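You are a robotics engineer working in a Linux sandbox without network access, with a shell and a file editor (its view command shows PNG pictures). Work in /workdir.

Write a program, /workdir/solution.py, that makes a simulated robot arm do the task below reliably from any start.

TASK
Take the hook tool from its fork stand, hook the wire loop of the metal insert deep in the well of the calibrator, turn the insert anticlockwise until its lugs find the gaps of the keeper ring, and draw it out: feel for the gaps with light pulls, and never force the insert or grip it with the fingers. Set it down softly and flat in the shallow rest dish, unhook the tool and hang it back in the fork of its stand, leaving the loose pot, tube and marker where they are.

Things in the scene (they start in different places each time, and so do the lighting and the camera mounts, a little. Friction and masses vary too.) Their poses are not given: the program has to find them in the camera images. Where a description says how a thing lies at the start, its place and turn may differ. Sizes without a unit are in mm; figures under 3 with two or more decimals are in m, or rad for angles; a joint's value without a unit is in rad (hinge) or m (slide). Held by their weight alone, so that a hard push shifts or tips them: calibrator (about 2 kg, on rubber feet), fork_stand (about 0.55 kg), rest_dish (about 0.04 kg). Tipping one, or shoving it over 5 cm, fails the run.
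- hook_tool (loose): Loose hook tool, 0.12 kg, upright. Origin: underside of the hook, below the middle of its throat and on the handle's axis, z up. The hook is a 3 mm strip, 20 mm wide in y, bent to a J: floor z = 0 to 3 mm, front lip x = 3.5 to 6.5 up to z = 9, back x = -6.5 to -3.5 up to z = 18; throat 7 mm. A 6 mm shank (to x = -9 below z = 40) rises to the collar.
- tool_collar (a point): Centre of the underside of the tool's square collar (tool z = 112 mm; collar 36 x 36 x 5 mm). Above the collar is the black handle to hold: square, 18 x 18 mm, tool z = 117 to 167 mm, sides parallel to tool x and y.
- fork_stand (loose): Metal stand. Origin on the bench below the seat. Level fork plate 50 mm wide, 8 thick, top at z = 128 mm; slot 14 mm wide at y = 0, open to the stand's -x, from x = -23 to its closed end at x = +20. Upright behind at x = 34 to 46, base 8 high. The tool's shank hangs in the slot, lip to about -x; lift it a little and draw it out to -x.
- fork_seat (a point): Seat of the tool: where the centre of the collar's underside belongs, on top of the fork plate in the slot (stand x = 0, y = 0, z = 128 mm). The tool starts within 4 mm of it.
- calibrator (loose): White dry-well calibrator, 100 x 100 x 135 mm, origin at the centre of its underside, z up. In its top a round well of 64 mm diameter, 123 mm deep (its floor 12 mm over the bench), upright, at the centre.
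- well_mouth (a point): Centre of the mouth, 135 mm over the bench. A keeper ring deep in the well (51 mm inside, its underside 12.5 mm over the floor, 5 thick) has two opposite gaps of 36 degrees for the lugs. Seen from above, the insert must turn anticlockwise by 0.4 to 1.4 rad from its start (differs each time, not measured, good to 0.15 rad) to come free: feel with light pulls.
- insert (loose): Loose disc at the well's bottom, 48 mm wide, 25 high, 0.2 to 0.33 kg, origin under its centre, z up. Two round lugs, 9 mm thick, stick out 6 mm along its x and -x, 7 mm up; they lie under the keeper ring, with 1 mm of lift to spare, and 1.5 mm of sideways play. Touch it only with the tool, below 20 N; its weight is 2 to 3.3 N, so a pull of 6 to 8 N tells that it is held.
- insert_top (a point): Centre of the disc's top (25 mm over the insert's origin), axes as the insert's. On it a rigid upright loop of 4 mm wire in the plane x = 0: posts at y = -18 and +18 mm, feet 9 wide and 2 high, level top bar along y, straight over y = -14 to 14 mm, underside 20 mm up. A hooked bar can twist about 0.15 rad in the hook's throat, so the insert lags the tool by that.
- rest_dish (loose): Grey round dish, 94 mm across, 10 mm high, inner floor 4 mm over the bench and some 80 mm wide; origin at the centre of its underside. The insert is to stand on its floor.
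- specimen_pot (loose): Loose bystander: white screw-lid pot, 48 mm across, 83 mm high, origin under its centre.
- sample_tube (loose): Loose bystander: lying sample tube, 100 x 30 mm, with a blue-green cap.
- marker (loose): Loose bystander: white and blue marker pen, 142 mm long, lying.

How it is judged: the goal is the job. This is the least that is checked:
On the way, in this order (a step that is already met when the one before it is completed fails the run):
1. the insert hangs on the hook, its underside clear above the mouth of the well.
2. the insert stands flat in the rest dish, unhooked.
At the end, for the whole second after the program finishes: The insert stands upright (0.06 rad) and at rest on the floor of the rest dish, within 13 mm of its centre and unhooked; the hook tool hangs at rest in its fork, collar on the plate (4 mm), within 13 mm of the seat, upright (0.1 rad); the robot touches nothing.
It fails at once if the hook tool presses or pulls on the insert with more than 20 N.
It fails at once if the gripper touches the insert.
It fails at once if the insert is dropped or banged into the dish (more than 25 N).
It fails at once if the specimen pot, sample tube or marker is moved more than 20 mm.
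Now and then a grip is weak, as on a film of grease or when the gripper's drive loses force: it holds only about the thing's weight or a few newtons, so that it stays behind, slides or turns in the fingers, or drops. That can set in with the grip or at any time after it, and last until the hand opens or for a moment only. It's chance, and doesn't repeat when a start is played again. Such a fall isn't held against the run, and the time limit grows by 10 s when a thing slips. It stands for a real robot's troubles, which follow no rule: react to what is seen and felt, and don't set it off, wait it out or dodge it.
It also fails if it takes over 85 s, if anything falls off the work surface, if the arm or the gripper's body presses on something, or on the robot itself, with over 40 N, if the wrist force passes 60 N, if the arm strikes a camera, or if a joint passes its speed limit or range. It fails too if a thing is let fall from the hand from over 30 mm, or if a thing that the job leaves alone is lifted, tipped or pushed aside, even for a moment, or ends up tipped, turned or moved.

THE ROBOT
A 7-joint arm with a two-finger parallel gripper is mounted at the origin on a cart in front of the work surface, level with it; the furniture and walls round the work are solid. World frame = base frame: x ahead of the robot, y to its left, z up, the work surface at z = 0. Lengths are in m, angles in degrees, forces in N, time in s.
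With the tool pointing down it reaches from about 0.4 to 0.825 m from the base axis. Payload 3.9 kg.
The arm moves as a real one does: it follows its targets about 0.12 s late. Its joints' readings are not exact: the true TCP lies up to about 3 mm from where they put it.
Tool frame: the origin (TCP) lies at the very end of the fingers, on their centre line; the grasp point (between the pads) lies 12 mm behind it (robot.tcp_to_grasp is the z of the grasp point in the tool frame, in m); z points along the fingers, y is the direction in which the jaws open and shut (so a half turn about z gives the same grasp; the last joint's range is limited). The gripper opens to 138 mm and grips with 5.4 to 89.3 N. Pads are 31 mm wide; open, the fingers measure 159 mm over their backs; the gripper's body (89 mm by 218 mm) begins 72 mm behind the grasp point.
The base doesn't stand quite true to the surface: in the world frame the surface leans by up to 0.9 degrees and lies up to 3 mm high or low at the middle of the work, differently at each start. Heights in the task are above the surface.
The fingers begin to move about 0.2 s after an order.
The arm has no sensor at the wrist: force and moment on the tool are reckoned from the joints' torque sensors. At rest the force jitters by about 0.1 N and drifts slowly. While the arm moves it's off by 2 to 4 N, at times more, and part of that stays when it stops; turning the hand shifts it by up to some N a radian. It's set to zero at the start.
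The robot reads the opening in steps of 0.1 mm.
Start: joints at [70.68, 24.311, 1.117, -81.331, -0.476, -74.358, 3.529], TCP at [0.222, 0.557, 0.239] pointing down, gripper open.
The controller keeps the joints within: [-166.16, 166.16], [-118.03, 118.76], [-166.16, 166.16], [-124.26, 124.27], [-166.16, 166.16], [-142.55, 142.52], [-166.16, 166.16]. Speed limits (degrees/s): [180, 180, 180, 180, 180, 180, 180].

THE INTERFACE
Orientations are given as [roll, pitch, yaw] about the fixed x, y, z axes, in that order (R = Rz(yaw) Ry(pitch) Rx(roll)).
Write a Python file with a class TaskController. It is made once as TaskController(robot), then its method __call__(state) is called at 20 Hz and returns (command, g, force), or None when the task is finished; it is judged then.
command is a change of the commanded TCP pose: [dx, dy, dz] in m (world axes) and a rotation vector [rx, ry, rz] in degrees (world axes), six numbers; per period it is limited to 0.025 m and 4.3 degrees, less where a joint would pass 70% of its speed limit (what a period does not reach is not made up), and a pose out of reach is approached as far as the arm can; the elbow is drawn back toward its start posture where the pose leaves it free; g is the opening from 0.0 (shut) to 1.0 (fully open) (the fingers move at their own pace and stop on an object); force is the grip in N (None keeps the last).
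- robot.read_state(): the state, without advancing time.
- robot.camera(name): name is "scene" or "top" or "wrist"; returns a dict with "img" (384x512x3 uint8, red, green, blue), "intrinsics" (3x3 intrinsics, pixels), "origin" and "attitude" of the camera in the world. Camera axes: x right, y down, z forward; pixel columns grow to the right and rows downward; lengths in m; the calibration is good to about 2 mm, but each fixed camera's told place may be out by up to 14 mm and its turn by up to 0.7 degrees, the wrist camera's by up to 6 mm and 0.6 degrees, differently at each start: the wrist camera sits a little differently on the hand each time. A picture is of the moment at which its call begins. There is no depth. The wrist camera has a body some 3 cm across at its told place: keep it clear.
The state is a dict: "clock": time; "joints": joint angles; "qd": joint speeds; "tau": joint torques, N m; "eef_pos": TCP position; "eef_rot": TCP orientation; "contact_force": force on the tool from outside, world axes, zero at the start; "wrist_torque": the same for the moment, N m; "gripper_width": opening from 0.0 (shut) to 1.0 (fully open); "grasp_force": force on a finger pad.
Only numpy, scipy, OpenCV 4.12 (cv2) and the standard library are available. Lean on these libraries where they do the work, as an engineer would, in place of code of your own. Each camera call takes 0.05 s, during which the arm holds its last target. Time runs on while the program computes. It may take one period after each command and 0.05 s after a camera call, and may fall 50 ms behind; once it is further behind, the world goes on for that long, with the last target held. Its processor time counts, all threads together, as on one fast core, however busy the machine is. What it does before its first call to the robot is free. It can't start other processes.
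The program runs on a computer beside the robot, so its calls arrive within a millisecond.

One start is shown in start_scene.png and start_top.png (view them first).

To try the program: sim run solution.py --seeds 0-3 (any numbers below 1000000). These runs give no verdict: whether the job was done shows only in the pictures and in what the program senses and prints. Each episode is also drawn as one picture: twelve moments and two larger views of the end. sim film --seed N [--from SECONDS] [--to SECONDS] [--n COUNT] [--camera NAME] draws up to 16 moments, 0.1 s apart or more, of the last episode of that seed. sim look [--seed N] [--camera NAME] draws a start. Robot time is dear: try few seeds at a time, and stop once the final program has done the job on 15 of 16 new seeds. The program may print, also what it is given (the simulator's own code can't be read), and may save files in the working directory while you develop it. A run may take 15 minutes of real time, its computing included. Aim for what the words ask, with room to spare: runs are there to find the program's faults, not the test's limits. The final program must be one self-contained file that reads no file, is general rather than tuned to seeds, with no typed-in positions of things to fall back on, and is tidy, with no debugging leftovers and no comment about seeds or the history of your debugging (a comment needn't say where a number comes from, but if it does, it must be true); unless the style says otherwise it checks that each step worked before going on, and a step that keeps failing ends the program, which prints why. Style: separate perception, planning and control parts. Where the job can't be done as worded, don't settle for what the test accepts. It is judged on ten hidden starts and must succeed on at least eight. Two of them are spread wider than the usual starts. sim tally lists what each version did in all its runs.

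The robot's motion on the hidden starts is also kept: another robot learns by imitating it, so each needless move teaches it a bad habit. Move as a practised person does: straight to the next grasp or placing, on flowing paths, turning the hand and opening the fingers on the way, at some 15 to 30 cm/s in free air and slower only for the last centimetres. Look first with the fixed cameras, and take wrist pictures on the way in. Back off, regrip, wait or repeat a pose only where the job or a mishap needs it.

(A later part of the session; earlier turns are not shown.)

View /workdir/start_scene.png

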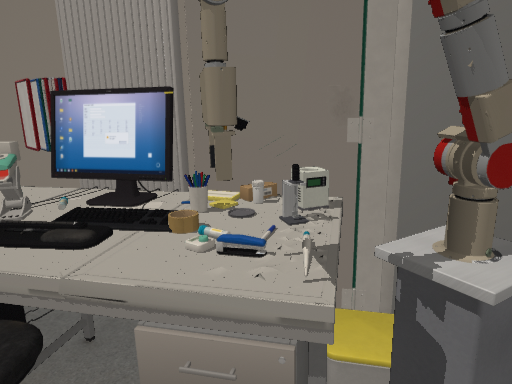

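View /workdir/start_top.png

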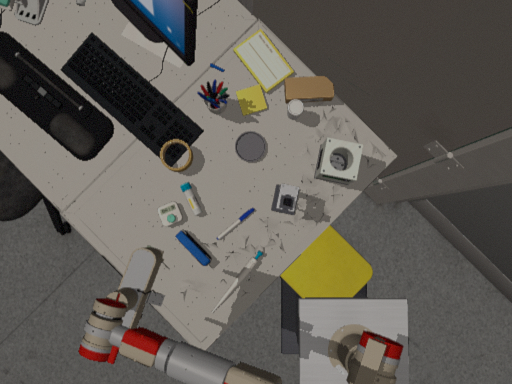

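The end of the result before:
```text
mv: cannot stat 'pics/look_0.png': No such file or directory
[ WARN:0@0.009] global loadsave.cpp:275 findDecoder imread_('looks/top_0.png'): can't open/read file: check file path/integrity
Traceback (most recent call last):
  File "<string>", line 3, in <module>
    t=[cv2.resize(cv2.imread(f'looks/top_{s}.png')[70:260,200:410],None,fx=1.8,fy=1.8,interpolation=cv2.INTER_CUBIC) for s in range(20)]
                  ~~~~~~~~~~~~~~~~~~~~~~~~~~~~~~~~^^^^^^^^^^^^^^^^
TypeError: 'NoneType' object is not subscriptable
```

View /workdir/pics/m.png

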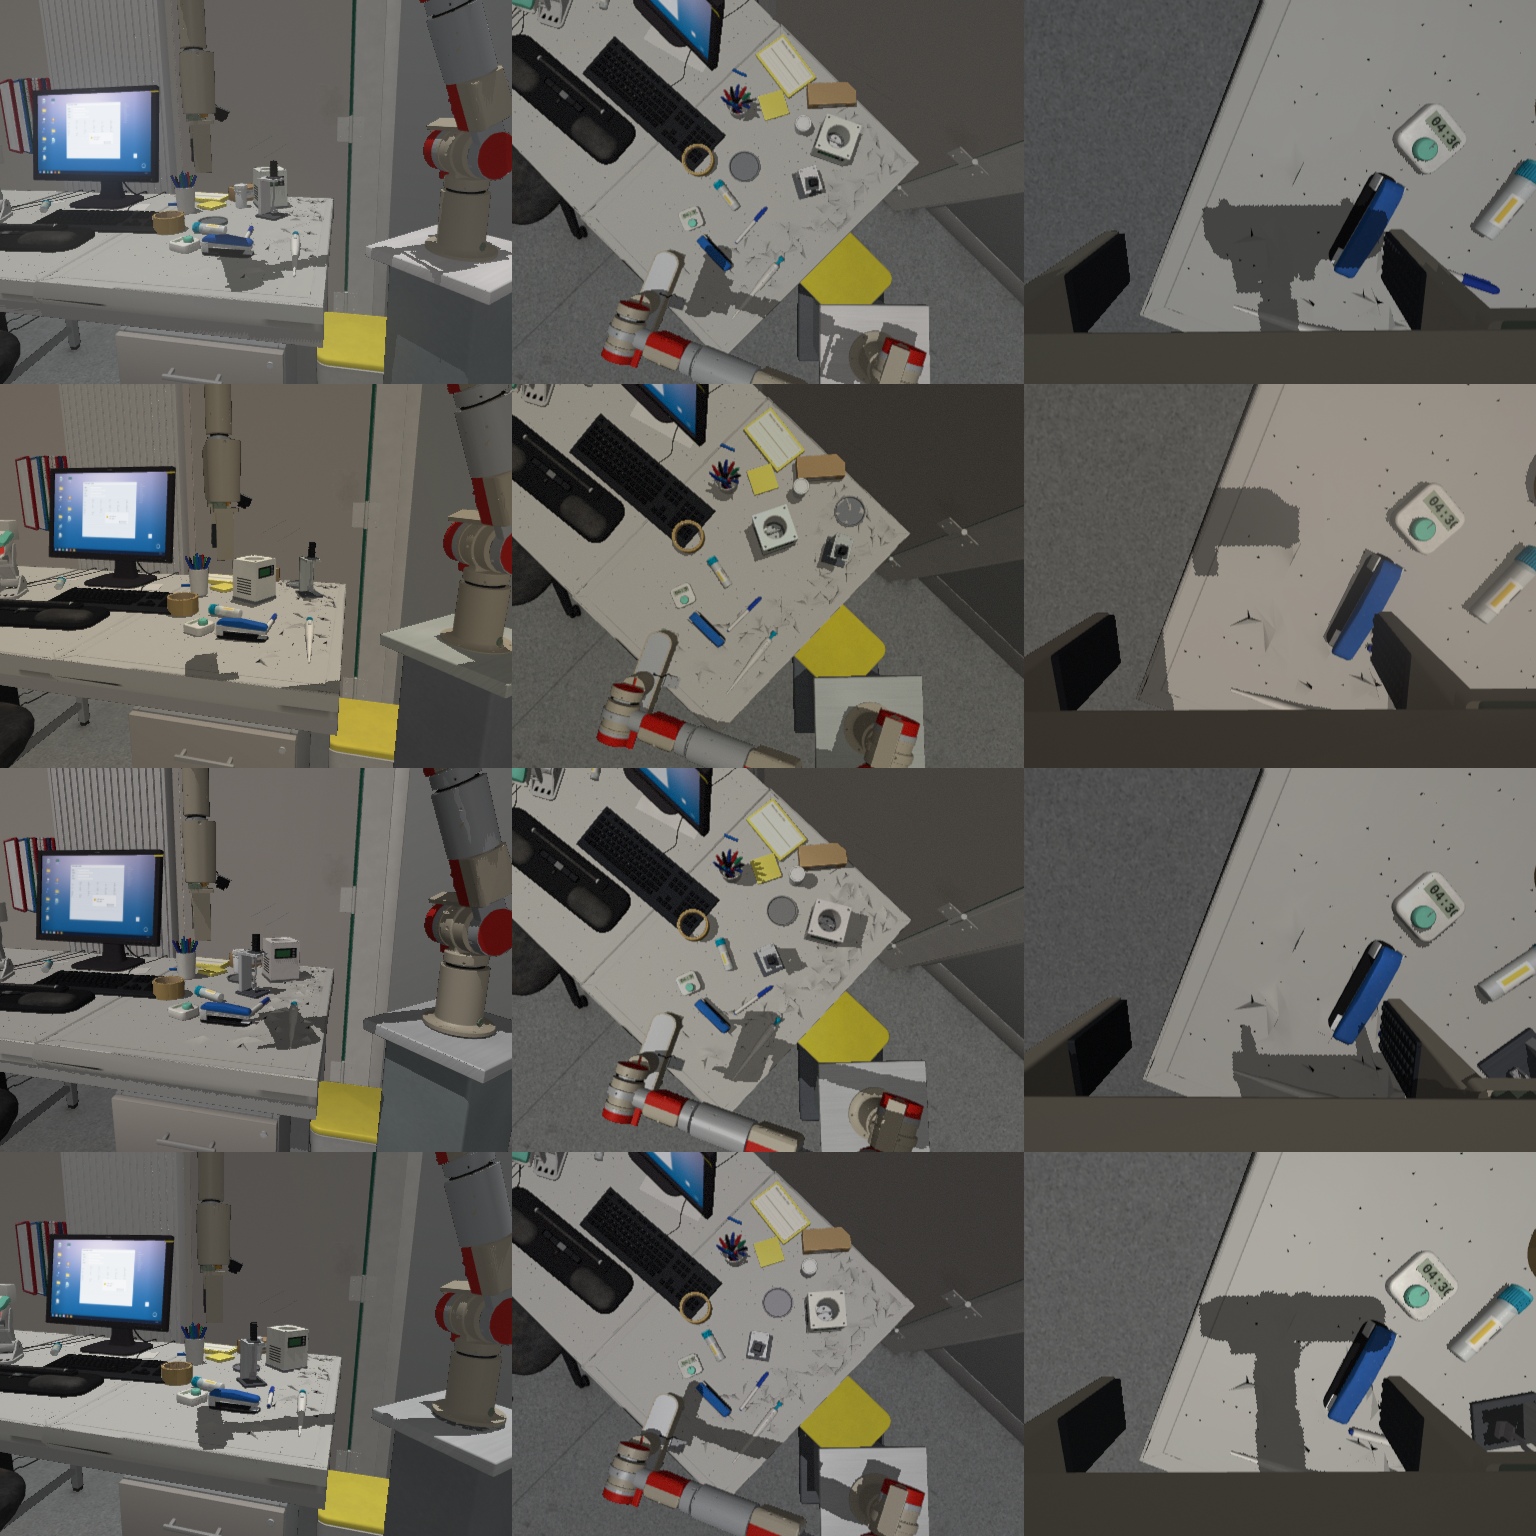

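```bash
cd /workdir; ls pics; python3 -c "
import cv2,numpy as np
t=[cv2.resize(cv2.imread(f'looks/top_{s}.png')[70:260,200:410],None,fx=1.8,fy=1.8,interpolation=cv2.INTER_CUBIC) for s in range(1,21)]
cv2.imwrite('pics/m.png',np.vstack([np.hstack(t[i*5:i*5+5]) for i in range(4)]))"
```

View /workdir/pics/m.png

```text
look_60.png
look_61.png
m.png
```

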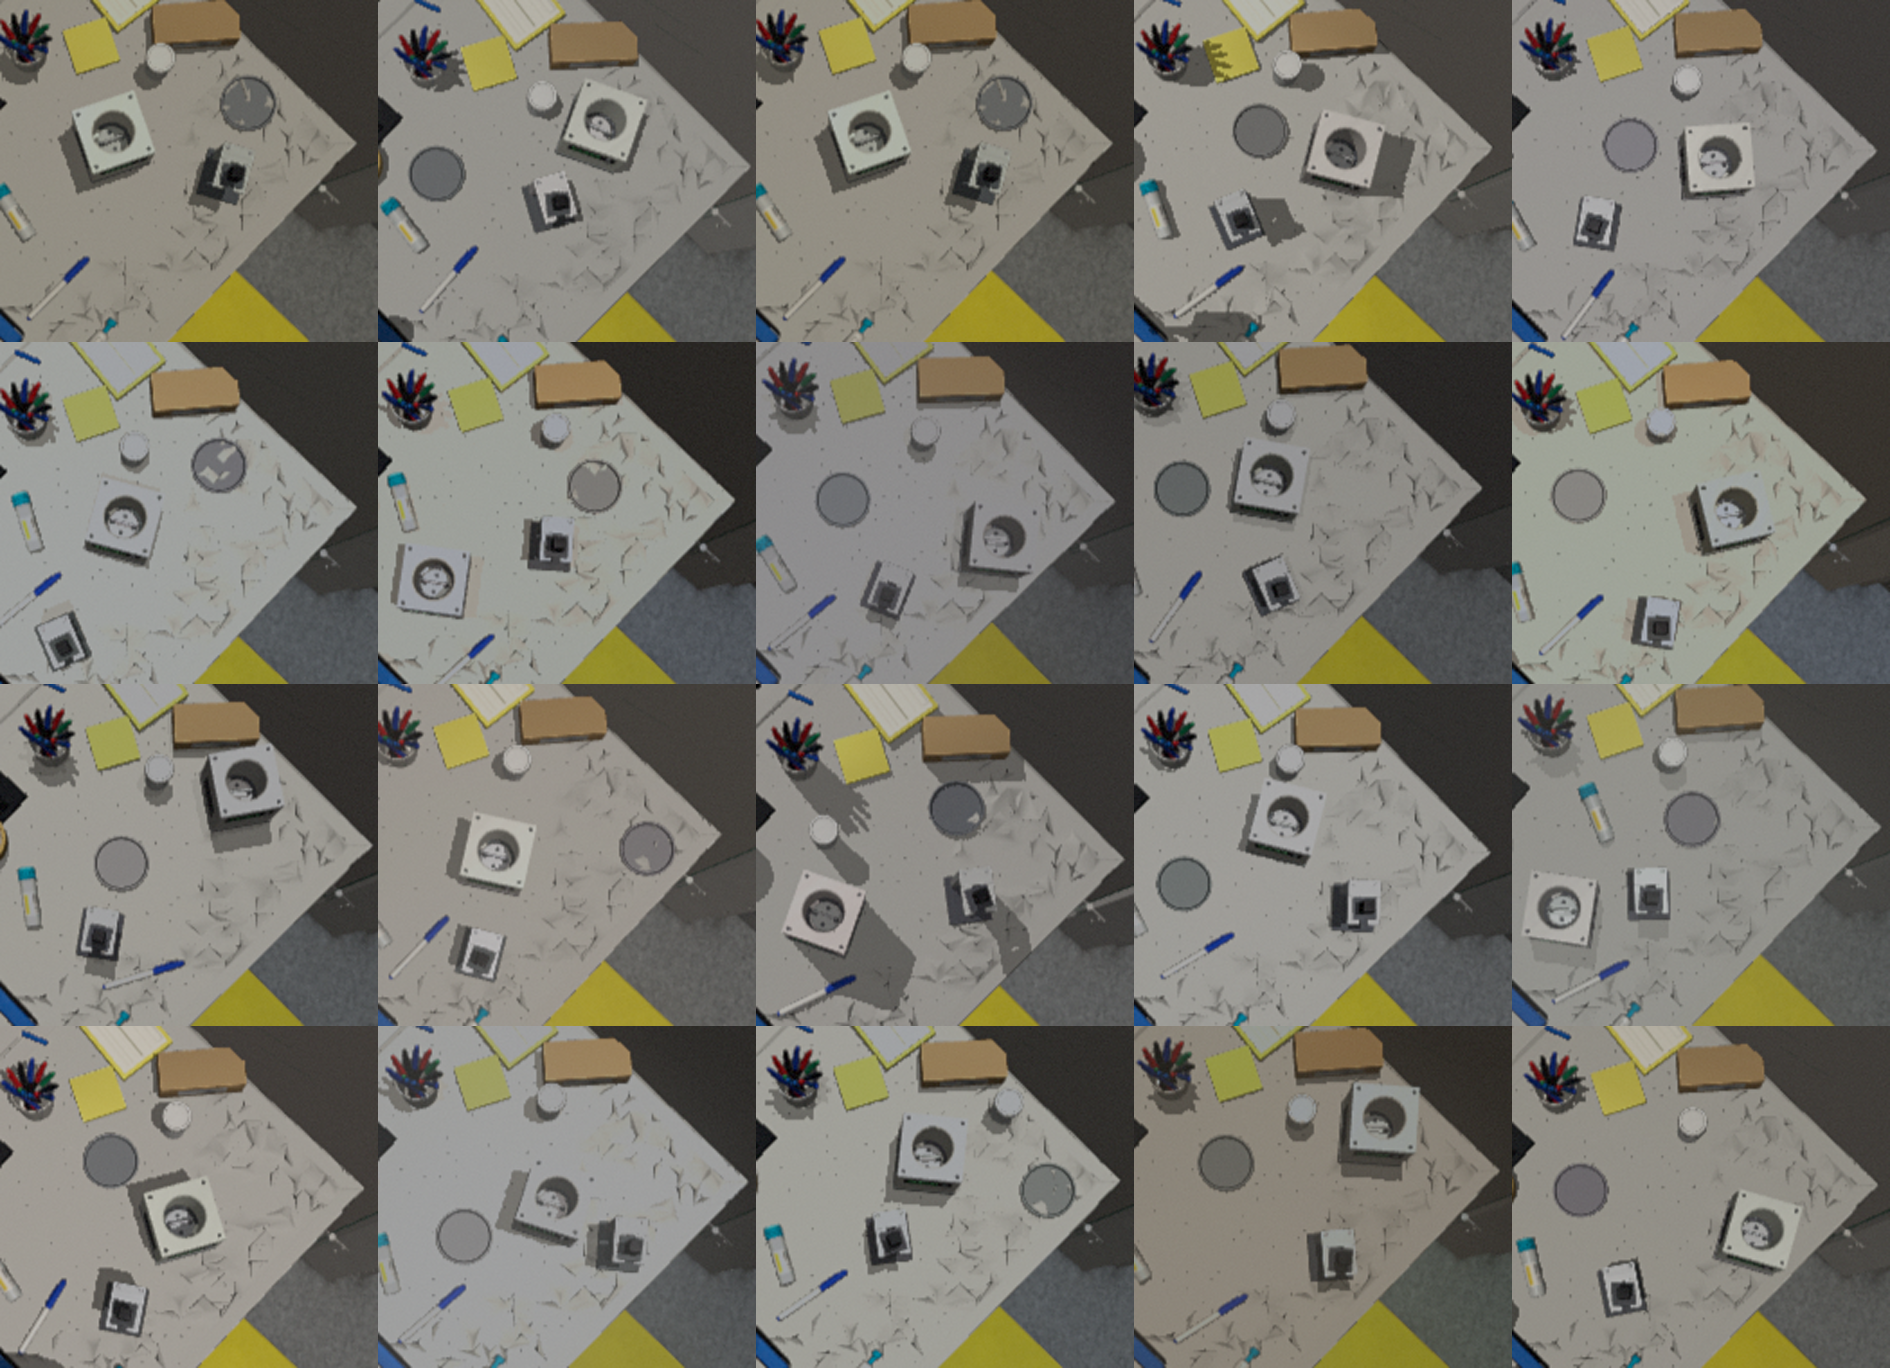

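```bash
cd /workdir; cat > dev/g.py <<'E'
import pickle,numpy as np
from scipy.spatial.transform import Rotation as Ro
np.set_printoptions(precision=4,suppress=True)
def bp(c,u,v,z):
    R=Ro.from_euler('xyz',c['attitude'],degrees=True).as_matrix();d=R@np.linalg.solve(c['intrinsics'],[u,v,1]);o=np.array(c['origin']);return o+d*(z-o[2])/d[2]
for f in ['0.36894','0.37767','0.34752','0.34252'][::-1]:
    d=pickle.load(open(f'data/start_{f}.pkl','rb'));s=d['state'];w=d['wrist']
    R=Ro.from_euler('xyz',s['eef_rot'],degrees=True)
    print(s['eef_pos'],s['eef_rot'],R.inv().apply(w['origin']-s['eef_pos']),(R.inv()*Ro.from_euler('xyz',w['attitude'],degrees=True)).as_euler('xyz',degrees=True))
c=d['top']
for n,u,v,z in [('cal',325,136,.135),('handle',301,183,.183),('dish',232,166,.01),('corner',406,161,0),('edge',265,25,0),('floor',385,205,-.75),('floor',512,325,-.75),('plate',451,156,.5)]: print(n,bp(c,u,v,z))
E
python3 dev/g.py
python3 -c "
import pickle,cv2,numpy as np
d=pickle.load(open('data/start_0.36894.pkl','rb'))
cv2.imwrite('pics/m.png',np.vstack([cv2.resize(d['top']['img'][60:340,180:],None,fx=4,fy=4,interpolation=cv2.INTER_CUBIC),cv2.resize(d['scene']['img'][100:280,120:452],None,fx=4,fy=4,interpolation=cv2.INTER_CUBIC)])[...,::-1])"
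```

View /workdir/pics/m.png

```text
[0.2209 0.5594 0.238 ] [-179.6748   -0.1817   68.3566] [ 0.0754  0.0164 -0.1786] [-14.5787  -0.049   90.0291]
[0.2177 0.5607 0.238 ] [-179.6489   -0.1828   68.491 ] [ 0.0754  0.0163 -0.1786] [-14.5811  -0.0546  90.0287]
[0.2142 0.5613 0.232 ] [-179.5762    0.4558   68.76  ] [ 0.0756  0.0171 -0.1786] [-14.5621  -0.0357  90.0879]
[0.2154 0.5616 0.238 ] [-179.6512   -0.1815   68.9451] [ 0.0755  0.0163 -0.1785] [-14.5786  -0.0534  90.0246]
cal [0.63   0.1244 0.135 ]
handle [0.4961 0.1957 0.183 ]
dish [0.5637 0.3856 0.01  ]
corner [ 0.578  -0.1351  0.    ]
edge [0.9982 0.285  0.    ]
floor [ 0.4835 -0.2549 -0.75  ]
floor [-0.0385 -0.7929 -0.75  ]
plate [ 0.521  -0.0823  0.5   ]
```

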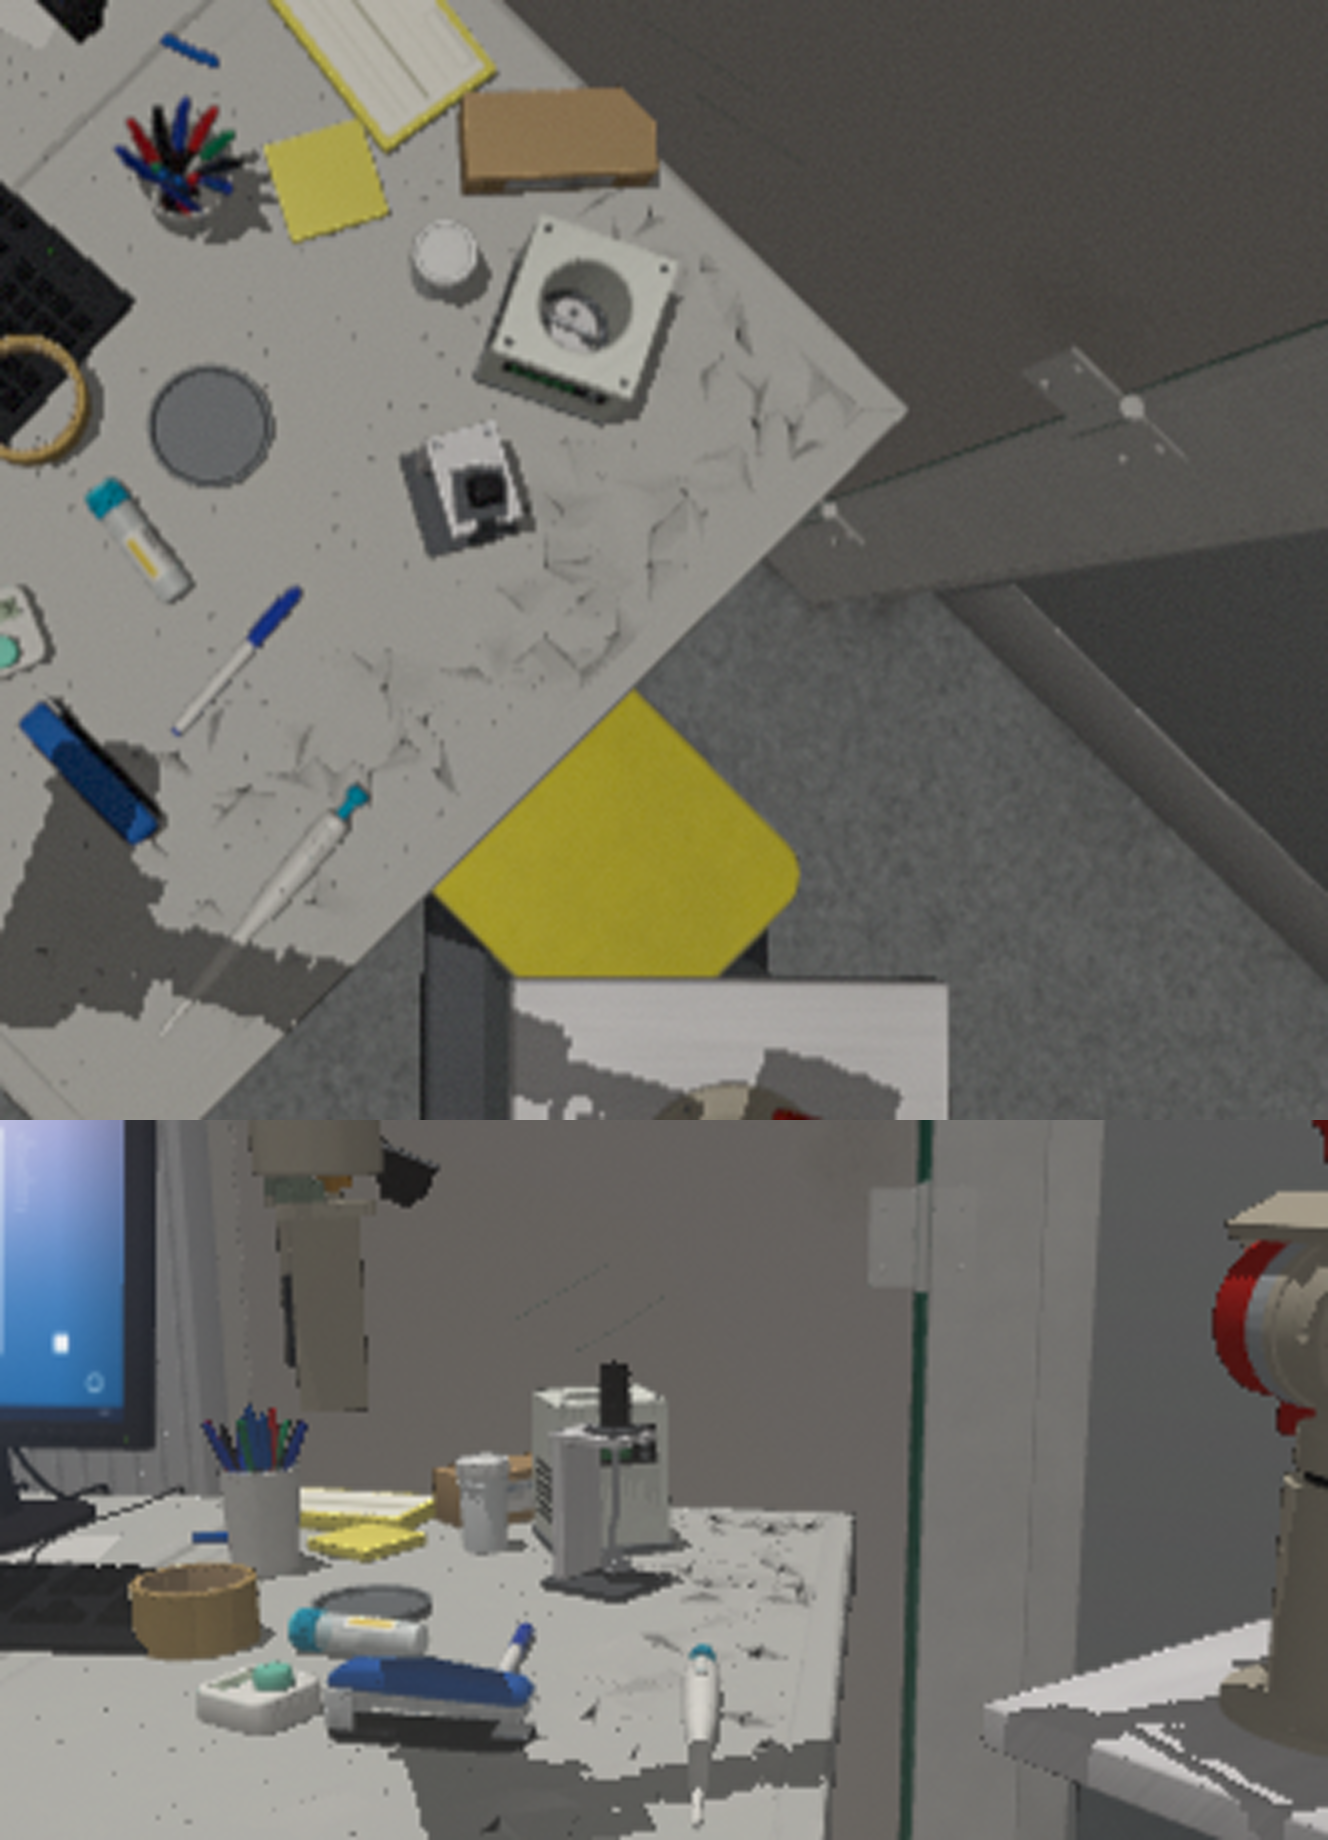

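```bash
cd /workdir; cat > dev/base.txt <<'E'
import numpy as np, pickle
from scipy.spatial.transform import Rotation as Ro
class Base:
    def __init__(s, robot): s.r=robot; s.g=1.; s.f=40; s.log=[]; s.pics=[]; s.gen=None; s.tag=''
    def __call__(s, st):
        s.st=st
        if s.gen is None:
            s.p=np.array(st['eef_pos']); s.R=Ro.from_euler('xyz',st['eef_rot'],degrees=True); s.q=np.r_[s.p,st['eef_rot'][2]]; s.gen=s.run()
        try: next(s.gen)
        except StopIteration:
            pickle.dump((s.log,s.pics),open('/workdir/data/%s.pkl'%s.name,'wb')); return None
        R=Ro.from_euler('xyz',[180,0,s.q[3]],degrees=True)
        c=np.r_[s.q[:3]-s.p,(R*s.R.inv()).as_rotvec(degrees=True)]; s.p=s.q[:3].copy(); s.R=R
        s.log.append((s.tag,s.q.copy(),st))
        return c,s.g,s.f
    def mv(s,q,T):
        q0=s.q.copy(); n=int(T*20)
        for i in range(1,n+1):
            u=i/n; s.q=q0+(np.array(q)-q0)*(3*u*u-2*u**3); yield
    def wait(s,T):
        for i in range(int(T*20)): yield
    def pic(s,n='wrist'):
        st=s.r.read_state(); c=s.r.camera(n); c['state']=st; c['after']=s.r.read_state(); s.pics.append(c)
E
cat dev/base.txt - > dev/e1.py <<'E'
class TaskController(Base):
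    name='e1'
    def run(s):
        s.pic()
        for i,_ in enumerate(s.mv([.496,.30,.30,-80],2.8)):
            if i in (30,45): s.pic()
            yield
        yield from s.wait(.5); s.pic()
        for q in ([.496,.196,.26,-80],[.496,.196,.20,-80],[.614,.2,.28,-90],[.63,.124,.28,-90],[.63,.124,.18,-90],[.63,.124,.18,-30],[.63,.124,.28,-30],[.564,.386,.25,-60]):
            yield from s.mv(q,1.2); yield from s.wait(.6); s.pic()
        s.g=.3; yield from s.wait(1.5); s.pic()
E
sim run dev/e1.py --seeds 0; python3 -c "
import pickle,cv2,numpy as np
from scipy.spatial.transform import Rotation as Ro
np.set_printoptions(precision=2,suppress=True,linewidth=200)
L,P=pickle.load(open('data/e1.pkl','rb'))
t=[p['img'] for p in P[1:]]
cv2.imwrite('pics/m.png',np.vstack([np.hstack(t[i*3:i*3+3]) for i in range(4)])[...,::-1])
for w in P:
    s=w['state'];R=Ro.from_euler('xyz',s['eef_rot'],degrees=True)
    print(s['clock'],w['after']['clock'],1e3*R.inv().apply(w['origin']-s['eef_pos']),(R.inv()*Ro.from_euler('xyz',w['attitude'],degrees=True)).as_euler('xyz',degrees=True))
for t,q,s in L[::4]: print('%.2f'%s['clock'],q[:3]*1e3,(s['eef_pos']-q[:3])*1e3,s['eef_rot'],s['contact_force'],s['wrist_torque'],'%.3f'%s['gripper_width'],s['joints'][[0,6]])
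"
```

View /workdir/pics/m.png

```text
seed 0: ran (21.15 s)
  peaks (forces smoothed over 0.04 s; joint_speed as a share of its limit): {'wrist_N': 3.61, 'joint_speed': 0.38}
seed 0 drawn, picture: /workdir/pics/film_5_0.png
1 run
0.0 0.05 [  75.44   16.29 -178.46] [-14.59  -0.05  90.02]
1.55 1.6 [  75.43   16.3  -178.45] [-14.59  -0.05  90.03]
2.35 2.4 [  75.44   16.28 -178.47] [-14.59  -0.06  90.03]
3.45 3.5 [  75.43   16.29 -178.49] [-14.59  -0.06  90.02]
5.3 5.35 [  75.43   16.29 -178.45] [-14.59  -0.05  90.02]
7.15 7.2 [  75.44   16.28 -178.46] [-14.59  -0.05  90.03]
9.0 9.05 [  75.46   16.28 -178.45] [-14.59  -0.05  90.03]
10.85 10.9 [  75.44   16.29 -178.46] [-14.59  -0.05  90.03]
12.7 12.75 [  75.41   16.29 -178.43] [-14.59  -0.05  90.02]
14.55 14.6 [  75.42   16.27 -178.46] [-14.59  -0.05  90.02]
16.4 16.45 [  75.43   16.27 -178.47] [-14.59  -0.05  90.02]
18.25 18.3 [  75.43   16.29 -178.44] [-14.59  -0.05  90.02]
19.8 19.85 [  75.4    16.27 -178.47] [-14.59  -0.06  90.02]
0.00 [215.71 561.3  238.11] [-0.27  0.25 -0.06] [-179.65   -0.18   68.95] [0. 0. 0.] [-0.   -0.   -0.01] 1.000 [70.94  3.44]
0.25 [221.75 555.67 239.44] [-4.84  4.83 -0.32] [-179.89   -0.1    68.26] [-2.4   0.54 -0.92] [-0.    0.3   0.05] 1.000 [71.01  4.1 ]
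0.45 [234.85 543.46 242.34] [-5.41  9.31 -0.52] [179.61  -0.13  64.04] [-1.88  0.33 -1.56] [-0.02  0.31  0.07] 1.000 [70.77  6.94]
0.65 [253.78 525.81 246.51] [-8.5  16.04  1.01] [179.69  -0.5   56.43] [-0.09  1.79  0.6 ] [ 0.26  0.01 -0.03] 1.000 [70.22 12.12]
0.85 [277.31 503.87 251.71] [-11.82  19.26   0.21] [179.77  -0.47  45.89] [ 2.27 -0.13 -0.38] [-0.03 -0.39 -0.1 ] 1.000 [69.35 19.33]
1.05 [304.21 478.79 257.65] [-14.17  21.69  -0.29] [179.87  -0.45  33.04] [ 2.62 -0.67 -1.77] [-0.2  -0.47 -0.11] 1.000 [68.13 28.1 ]
1.25 [333.26 451.71 264.07] [-15.6   22.82  -0.91] [179.95  -0.38  18.52] [ 3.51 -3.44  0.45] [-0.58 -0.61 -0.16] 1.000 [66.51 37.99]
1.45 [363.23 423.77 270.68] [-17.62  20.75  -3.71] [179.75  -0.06   2.94] [ 4.73 -4.84 -1.22] [-0.86 -0.79 -0.24] 1.000 [64.5  48.56]
1.70 [392.9  396.12 277.23] [-11.42  12.94  -2.59] [179.82  -0.   -14.64] [ 3.62 -7.17 -1.36] [-1.29 -0.55 -0.21] 1.000 [61.35 60.01]
1.90 [421.03 369.89 283.44] [-17.08  17.41   0.1 ] [-179.91    0.06  -28.6 ] [ 4.77 -9.86 -1.07] [-1.74 -0.75 -0.49] 1.000 [59.47 69.97]
2.10 [446.4  346.24 289.05] [-14.28  14.81   0.8 ] [-179.85    0.15  -43.33] [  2.71 -10.84  -1.63] [-1.9  -0.37 -0.52] 1.000 [56.59 80.05]
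2.30 [467.78 326.31 293.77] [-10.41  10.76   1.48] [-179.86    0.24  -56.66] [  1.76 -10.71  -1.02] [-1.89 -0.22 -0.52] 1.000 [53.67 89.29]
2.55 [483.94 311.24 297.34] [-4.06  2.72  2.7 ] [-179.96    0.29  -68.31] [  1.24 -12.84  -0.63] [-2.21 -0.19 -0.62] 1.000 [50.63 97.38]
2.75 [493.67 302.17 299.49] [-2.17  2.21  3.7 ] [-179.98    0.31  -75.42] [ -0.25 -13.79  -0.93] [-2.41  0.1  -0.68] 1.000 [ 48.99 102.99]
2.95 [496. 300. 300.] [ 5.87 -6.78  4.92] [-180.      0.43  -80.34] [  0.45 -13.04   0.91] [-2.25 -0.08 -0.63] 1.000 [ 47.   106.51]
3.15 [496. 300. 300.] [ 7.65 -5.34  2.23] [179.83   0.33 -80.99] [  0.96 -17.17  -1.75] [-2.96 -0.09 -0.81] 1.000 [ 46.03 107.69]
3.35 [496. 300. 300.] [5.44 1.99 0.26] [179.67   0.25 -80.19] [ -0.29 -15.23   0.11] [-2.72  0.   -0.77] 1.000 [ 45.71 108.14]
3.60 [496.   295.53 298.28] [7.14 1.72 1.35] [179.63   0.1  -80.56] [ -0.99 -12.91  -0.82] [-2.23  0.21 -0.61] 1.000 [ 44.46 108.64]
3.80 [496.   278.62 291.78] [ 6.6  10.48  5.6 ] [179.65   0.16 -80.68] [  0.27 -13.68   0.22] [-2.36 -0.02 -0.65] 1.000 [ 43.34 108.46]
4.00 [496.   254.48 282.49] [ 6.63 15.12  8.07] [179.67   0.18 -80.7 ] [ -0.36 -11.66   0.51] [-2.04  0.   -0.55] 1.000 [ 41.57 107.1 ]
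4.20 [496.   228.91 272.66] [ 6.62 15.73  8.5 ] [179.67   0.17 -80.7 ] [  0.5  -12.6    0.28] [-2.14 -0.08 -0.6 ] 1.000 [ 39.46 105.11]
4.40 [496.   207.66 264.48] [ 6.58 12.03  7.02] [179.66   0.17 -80.69] [ -0.13 -13.68  -1.21] [-2.34  0.06 -0.63] 1.000 [ 37.25 102.99]
4.60 [496.   196.53 260.2 ] [6.61 3.57 3.77] [179.65   0.17 -80.72] [  0.16 -13.47   0.01] [-2.31 -0.02 -0.62] 1.000 [ 35.29 101.33]
4.80 [496. 196. 260.] [ 7.84 -7.33  0.73] [179.65   0.17 -81.08] [ -0.58 -13.32  -1.12] [-2.26  0.14 -0.61] 1.000 [ 33.71 100.77]
5.00 [496. 196. 260.] [ 6.65 -4.33  0.48] [179.66   0.2  -80.65] [ -0.07 -16.05  -1.72] [-2.74  0.1  -0.76] 1.000 [ 33.41 100.94]
5.20 [496. 196. 260.] [ 4.96 -0.07  0.41] [179.63   0.23 -80.19] [ -0.29 -16.11  -0.47] [-2.79  0.04 -0.77] 1.000 [ 33.27 101.21]
5.45 [496.   196.   257.42] [ 6.22 -3.33  2.98] [179.66   0.17 -80.55] [  0.16 -14.46  -0.53] [-2.49  0.   -0.67] 1.000 [ 32.38 101.51]
5.65 [496.   196.   247.66] [ 6.41 -3.86  8.8 ] [179.7    0.19 -80.62] [ -0.36 -14.69   0.43] [-2.55  0.04 -0.69] 1.000 [ 31.86 101.69]
5.85 [496.   196.   233.74] [ 6.45 -4.2  14.28] [179.93   0.28 -80.66] [  0.97 -13.65   0.44] [-2.36 -0.15 -0.63] 1.000 [ 31.39 101.8 ]
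6.05 [496.   196.   218.98] [ 6.4  -4.11 14.2 ] [179.85   0.26 -80.65] [ -0.1  -14.21   0.79] [-2.43 -0.   -0.68] 1.000 [ 30.99 101.86]
6.25 [496.   196.   206.73] [ 6.4  -4.08 10.58] [179.7    0.2  -80.65] [  0.49 -14.92   0.23] [-2.56 -0.12 -0.71] 1.000 [ 30.62 101.91]
6.45 [496.  196.  200.3] [ 6.38 -4.08  5.25] [179.64   0.17 -80.65] [  0.51 -14.51   1.18] [-2.53 -0.15 -0.68] 1.000 [ 30.26 101.98]
6.65 [496. 196. 200.] [ 6.41 -4.1   0.71] [179.64   0.17 -80.65] [  0.19 -14.47   1.13] [-2.51 -0.11 -0.68] 1.000 [ 29.92 102.1 ]
6.85 [496. 196. 200.] [ 6.49 -4.04 -0.15] [179.6    0.15 -80.64] [ -0.18 -13.82   0.54] [-2.38  0.03 -0.64] 1.000 [ 29.61 102.26]
7.05 [496. 196. 200.] [ 6.37 -4.07 -0.88] [179.52   0.12 -80.64] [ -0.56 -14.16   0.75] [-2.43  0.05 -0.67] 1.000 [ 29.31 102.4 ]
7.30 [501.07 196.17 203.44] [ 1.39 -4.27 -4.94] [179.46   0.11 -80.66] [  0.07 -14.06   0.51] [-2.43 -0.04 -0.64] 1.000 [ 29.   102.56]
7.50 [520.26 196.82 216.45] [-14.79  -6.84 -10.87] [179.09   0.08 -81.4 ] [ -1.51 -14.2   -0.14] [-2.4   0.14 -0.6 ] 1.000 [ 28.37 103.06]
7.70 [547.64 197.75 235.01] [-16.8   -5.34 -13.39] [179.81   0.24 -83.17] [ -1.   -14.34  -2.76] [-2.47  0.27 -0.7 ] 1.000 [ 27.09 104.19]
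7.90 [576.66 198.73 254.69] [-18.46  -5.72 -14.14] [179.7    0.2  -85.55] [ -0.98 -14.33  -1.57] [-2.51  0.24 -0.7 ] 1.000 [ 25.48 105.78]
8.10 [600.77 199.55 271.03] [-13.74  -5.51 -11.31] [179.77   0.21 -87.95] [ -1.19 -14.49  -1.7 ] [-2.47  0.33 -0.7 ] 1.000 [ 23.86 107.55]
8.30 [613.4  199.98 279.59] [-3.43 -5.13 -4.97] [179.9    0.25 -89.83] [ -2.07 -15.2   -0.67] [-2.6   0.47 -0.74] 1.000 [ 22.53 109.08]
8.50 [614. 200. 280.] [ 5.58 -4.99  0.85] [179.81   0.22 -90.65] [ -1.08 -14.93  -1.33] [-2.57  0.29 -0.7 ] 1.000 [ 21.78 109.87]
8.70 [614. 200. 280.] [ 6.01 -3.86  0.71] [179.68   0.2  -90.62] [ -2.01 -15.5   -1.02] [-2.67  0.4  -0.74] 1.000 [ 21.55 110.1 ]
8.90 [614. 200. 280.] [ 6.42 -3.86  0.44] [179.66   0.17 -90.63] [ -1.77 -15.37  -1.07] [-2.63  0.33 -0.7 ] 1.000 [ 21.29 110.26]
9.15 [614.69 196.73 280.  ] [ 6.3  -0.56  0.18] [179.66   0.18 -90.63] [ -2.51 -15.75  -0.64] [-2.71  0.45 -0.76] 1.000 [ 21.01 110.4 ]
9.35 [617.29 184.38 280.  ] [ 5.57  6.95 -0.  ] [179.65   0.19 -90.68] [  0.05 -13.21  -0.95] [-2.29  0.04 -0.61] 1.000 [ 20.38 110.09]
9.55 [621.   166.74 280.  ] [ 4.75 10.4  -1.07] [179.5    0.12 -90.68] [ -1.84 -13.56  -0.96] [-2.33  0.32 -0.64] 1.000 [ 19.04 108.9 ]
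9.75 [624.94 148.05 280.  ] [ 3.95 10.48 -0.29] [179.58   0.14 -90.69] [ -1.12 -14.58  -1.06] [-2.48  0.22 -0.65] 1.000 [ 17.34 107.31]
9.95 [628.21 132.52 280.  ] [4.15 7.64 0.41] [179.64   0.16 -90.69] [ -1.21 -14.65  -0.15] [-2.54  0.2  -0.68] 1.000 [ 15.63 105.71]
10.15 [629.92 124.38 280.  ] [5.31 1.52 0.53] [179.66   0.16 -90.7 ] [  0.4  -12.68   0.25] [-2.19 -0.09 -0.57] 1.000 [ 14.25 104.49]
10.35 [630. 124. 280.] [ 6.81 -6.1   0.5 ] [179.65   0.17 -90.87] [ -1.31 -14.53  -0.15] [-2.46  0.23 -0.67] 1.000 [ 13.38 104.03]
10.55 [630. 124. 280.] [ 7.1  -7.94  0.49] [179.64   0.17 -90.93] [ -1.17 -12.94  -0.6 ] [-2.22  0.24 -0.6 ] 1.000 [ 13.05 104.03]
10.75 [630. 124. 280.] [ 6.69 -4.93  0.49] [179.66   0.18 -90.69] [ -0.92 -15.56   0.1 ] [-2.67  0.16 -0.7 ] 1.000 [ 13.15 104.14]
11.00 [630.  124.  275.7] [5.31 1.88 4.67] [179.65   0.24 -90.11] [ -0.54 -14.53  -1.85] [-2.63  0.14 -0.73] 1.000 [ 13.56 104.26]
11.20 [630.   124.   259.44] [ 6.15 -2.38 14.96] [179.78   0.17 -90.48] [ -1.67 -14.66  -0.36] [-2.54  0.31 -0.67] 1.000 [ 13.18 104.32]
11.40 [630.   124.   236.24] [ 6.22 -3.64 23.67] [-179.96    0.26  -90.6 ] [ -0.98 -14.98   1.93] [-2.59  0.11 -0.7 ] 1.000 [ 13.04 104.32]
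11.60 [630.   124.   211.64] [ 6.37 -3.73 22.08] [179.83   0.22 -90.62] [ -1.75 -15.21   2.34] [-2.64  0.18 -0.73] 1.000 [ 13.02 104.32]
11.80 [630.   124.   191.21] [ 6.43 -3.59 16.73] [179.68   0.19 -90.61] [  0.56 -14.47   0.22] [-2.51 -0.11 -0.64] 1.000 [ 13.02 104.32]
12.00 [630.   124.   180.51] [ 6.37 -3.53  8.21] [179.62   0.18 -90.62] [ -0.56 -16.03  -0.35] [-2.76  0.09 -0.72] 1.000 [ 13.02 104.32]
12.20 [630. 124. 180.] [ 6.29 -3.52  0.82] [179.62   0.19 -90.6 ] [ -0.63 -14.94   0.13] [-2.57  0.11 -0.69] 1.000 [ 13.01 104.3 ]
12.40 [630. 124. 180.] [ 6.45 -4.24  0.49] [179.65   0.2  -90.67] [ -1.84 -14.17   0.81] [-2.46  0.27 -0.67] 1.000 [ 12.95 104.3 ]
12.60 [630. 124. 180.] [ 6.58 -5.64  0.36] [179.65   0.11 -90.77] [ -0.11 -13.63   0.51] [-2.33  0.03 -0.59] 1.000 [ 12.85 104.38]
12.85 [630. 124. 180.] [ 6.42 -4.39  0.03] [179.61   0.15 -90.65] [  0.19 -14.09   0.42] [-2.42 -0.06 -0.64] 1.000 [ 12.77 104.43]
13.05 [630. 124. 180.] [ 6.27 -4.17 -1.55] [179.47   0.14 -86.32] [  0.93 -15.3    0.77] [-2.63 -0.17 -0.7 ] 1.000 [ 12.17 100.57]
13.25 [630. 124. 180.] [ 6.17 -4.23 -4.87] [179.21   0.2  -75.66] [  0.36 -15.    -1.1 ] [-2.59 -0.01 -0.7 ] 1.000 [10.78 90.92]
13.45 [630. 124. 180.] [ 6.16 -4.31 -5.45] [179.19   0.34 -61.51] [  1.63 -12.46   1.27] [-2.17 -0.36 -0.58] 1.000 [ 9.04 78.02]
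13.65 [630. 124. 180.] [ 6.18 -4.33 -5.43] [179.26   0.46 -46.96] [  3.42 -13.49  -0.85] [-2.36 -0.58 -0.61] 1.000 [ 7.4  64.65]
13.85 [630. 124. 180.] [ 6.17 -4.4  -5.38] [179.33   0.54 -35.46] [ 4.37 -9.95  2.33] [-1.65 -0.85 -0.47] 1.000 [ 6.3  53.95]
14.05 [630. 124. 180.] [ 6.1  -4.39 -5.24] [179.37   0.57 -30.7 ] [ 4.67 -8.78  0.18] [-1.51 -0.86 -0.44] 1.000 [ 6.06 49.37]
14.25 [630. 124. 180.] [ 5.55 -4.13 -2.66] [179.43   0.38 -30.36] [ 4.96 -9.46 -0.7 ] [-1.67 -0.86 -0.49] 1.000 [ 6.44 48.92]
14.45 [630. 124. 180.] [ 4.47 -4.65 -1.74] [179.43   0.37 -30.52] [  5.49 -10.48  -1.24] [-1.83 -0.92 -0.53] 1.000 [ 6.93 48.72]
14.70 [630.  124.  184.3] [ 5.13 -4.26 -4.66] [179.54   0.26 -30.59] [  5.21 -10.    -2.67] [-1.79 -0.8  -0.52] 1.000 [ 7.41 48.48]
14.90 [630.   124.   200.56] [  6.31  -3.95 -13.64] [179.64   0.19 -30.62] [  5.66 -10.55  -2.93] [-1.88 -0.93 -0.54] 1.000 [ 7.71 48.25]
15.10 [630.   124.   223.76] [  6.55  -3.99 -18.13] [179.67   0.16 -30.64] [ 4.48 -9.58 -2.02] [-1.76 -0.71 -0.48] 1.000 [ 7.96 47.98]
15.30 [630.   124.   248.36] [  6.58  -4.04 -18.72] [179.67   0.15 -30.65] [  5.79 -11.3   -2.61] [-2.03 -0.93 -0.57] 1.000 [ 8.15 47.73]
15.50 [630.   124.   268.79] [  6.59  -4.04 -15.12] [179.67   0.14 -30.65] [  4.54 -10.58  -1.99] [-1.87 -0.7  -0.51] 1.000 [ 8.31 47.52]
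15.70 [630.   124.   279.49] [ 6.55 -4.05 -7.23] [179.67   0.15 -30.65] [ 6.47 -8.68 -1.19] [-1.57 -1.06 -0.5 ] 1.000 [ 8.48 47.36]
15.90 [630. 124. 280.] [ 6.5  -4.1   0.09] [179.66   0.16 -30.65] [ 4.06 -9.25 -2.33] [-1.66 -0.61 -0.45] 1.000 [ 8.67 47.23]
16.10 [630. 124. 280.] [ 6.28 -4.07  0.78] [179.66   0.16 -30.65] [ 4.56 -8.76 -2.61] [-1.59 -0.68 -0.43] 1.000 [ 8.89 47.1 ]
16.30 [630. 124. 280.] [ 6.32 -4.05  1.31] [179.7    0.12 -30.65] [ 4.41 -9.18 -2.41] [-1.65 -0.69 -0.47] 1.000 [ 9.09 46.99]
16.55 [627.16 135.26 278.71] [  9.09 -15.25   3.07] [179.71   0.08 -30.66] [ 4.99 -9.08 -2.39] [-1.62 -0.79 -0.46] 1.000 [ 9.32 46.9 ]
16.75 [616.43 177.86 273.83] [ 18.07 -53.58   8.32] [179.44  -0.27 -34.16] [  5.94 -15.12  -2.18] [-2.36 -0.91 -0.58] 1.000 [10.67 50.65]
16.95 [601.12 238.66 266.87] [ 23.85 -61.03  14.64] [-179.84   -0.34  -38.99] [  4.49 -14.99  -0.46] [-2.52 -0.66 -0.68] 1.000 [15.36 59.94]
17.15 [584.88 303.1  259.49] [ 20.1  -56.97  11.68] [179.98   0.04 -45.38] [  4.05 -13.63  -1.38] [-2.38 -0.68 -0.67] 1.000 [21.81 72.32]
17.35 [571.4  356.62 253.36] [ 15.79 -45.45   9.38] [179.87   0.17 -52.38] [  4.55 -14.58   0.44] [-2.49 -0.82 -0.74] 1.000 [27.87 84.82]
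17.55 [564.33 384.67 250.15] [ 10.55 -23.09   6.72] [-180.      0.27  -58.09] [  3.04 -13.66  -1.42] [-2.5  -0.48 -0.74] 1.000 [32.27 94.56]
17.75 [564. 386. 250.] [ 5.09 -2.87  4.08] [179.96   0.31 -60.48] [  1.58 -12.24  -0.03] [-2.21 -0.31 -0.64] 1.000 [34.11 98.64]
17.95 [564. 386. 250.] [ 6.28 -4.16  2.04] [179.77   0.2  -60.81] [  3.01 -12.87   0.27] [-2.21 -0.54 -0.62] 1.000 [34.08 98.83]
18.15 [564. 386. 250.] [ 5.92 -3.51  0.9 ] [179.68   0.21 -60.75] [  3.82 -12.98   0.79] [-2.24 -0.7  -0.64] 1.000 [34.13 98.83]
18.40 [564. 386. 250.] [ 6.3  -4.09  0.53] [179.65   0.2  -60.74] [  3.2  -14.17   0.14] [-2.43 -0.55 -0.69] 1.000 [34.08 98.77]
18.60 [564. 386. 250.] [ 6.76 -4.69  0.55] [179.65   0.16 -60.76] [  3.02 -13.9    0.34] [-2.38 -0.57 -0.67] 0.878 [34.04 98.75]
18.80 [564. 386. 250.] [ 7.02 -5.1   0.55] [179.66   0.12 -60.77] [  2.25 -13.09  -0.37] [-2.26 -0.39 -0.64] 0.493 [34.02 98.74]
19.00 [564. 386. 250.] [ 6.61 -4.27  0.5 ] [179.65   0.17 -60.68] [  3.63 -14.91  -0.65] [-2.53 -0.61 -0.73] 0.304 [34.01 98.74]
19.20 [564. 386. 250.] [ 6.47 -3.97  0.48] [179.65   0.19 -60.65] [  4.03 -14.37  -0.61] [-2.47 -0.65 -0.69] 0.300 [34.   98.74]
19.40 [564. 386. 250.] [ 6.54 -3.97  0.49] [179.66   0.17 -60.63] [  3.5  -14.57  -1.12] [-2.5  -0.55 -0.71] 0.300 [34.   98.74]
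19.60 [564. 386. 250.] [ 6.6  -4.04  0.46] [179.66   0.18 -60.64] [  4.07 -13.93  -0.81] [-2.39 -0.65 -0.68] 0.300 [33.98 98.74]
```

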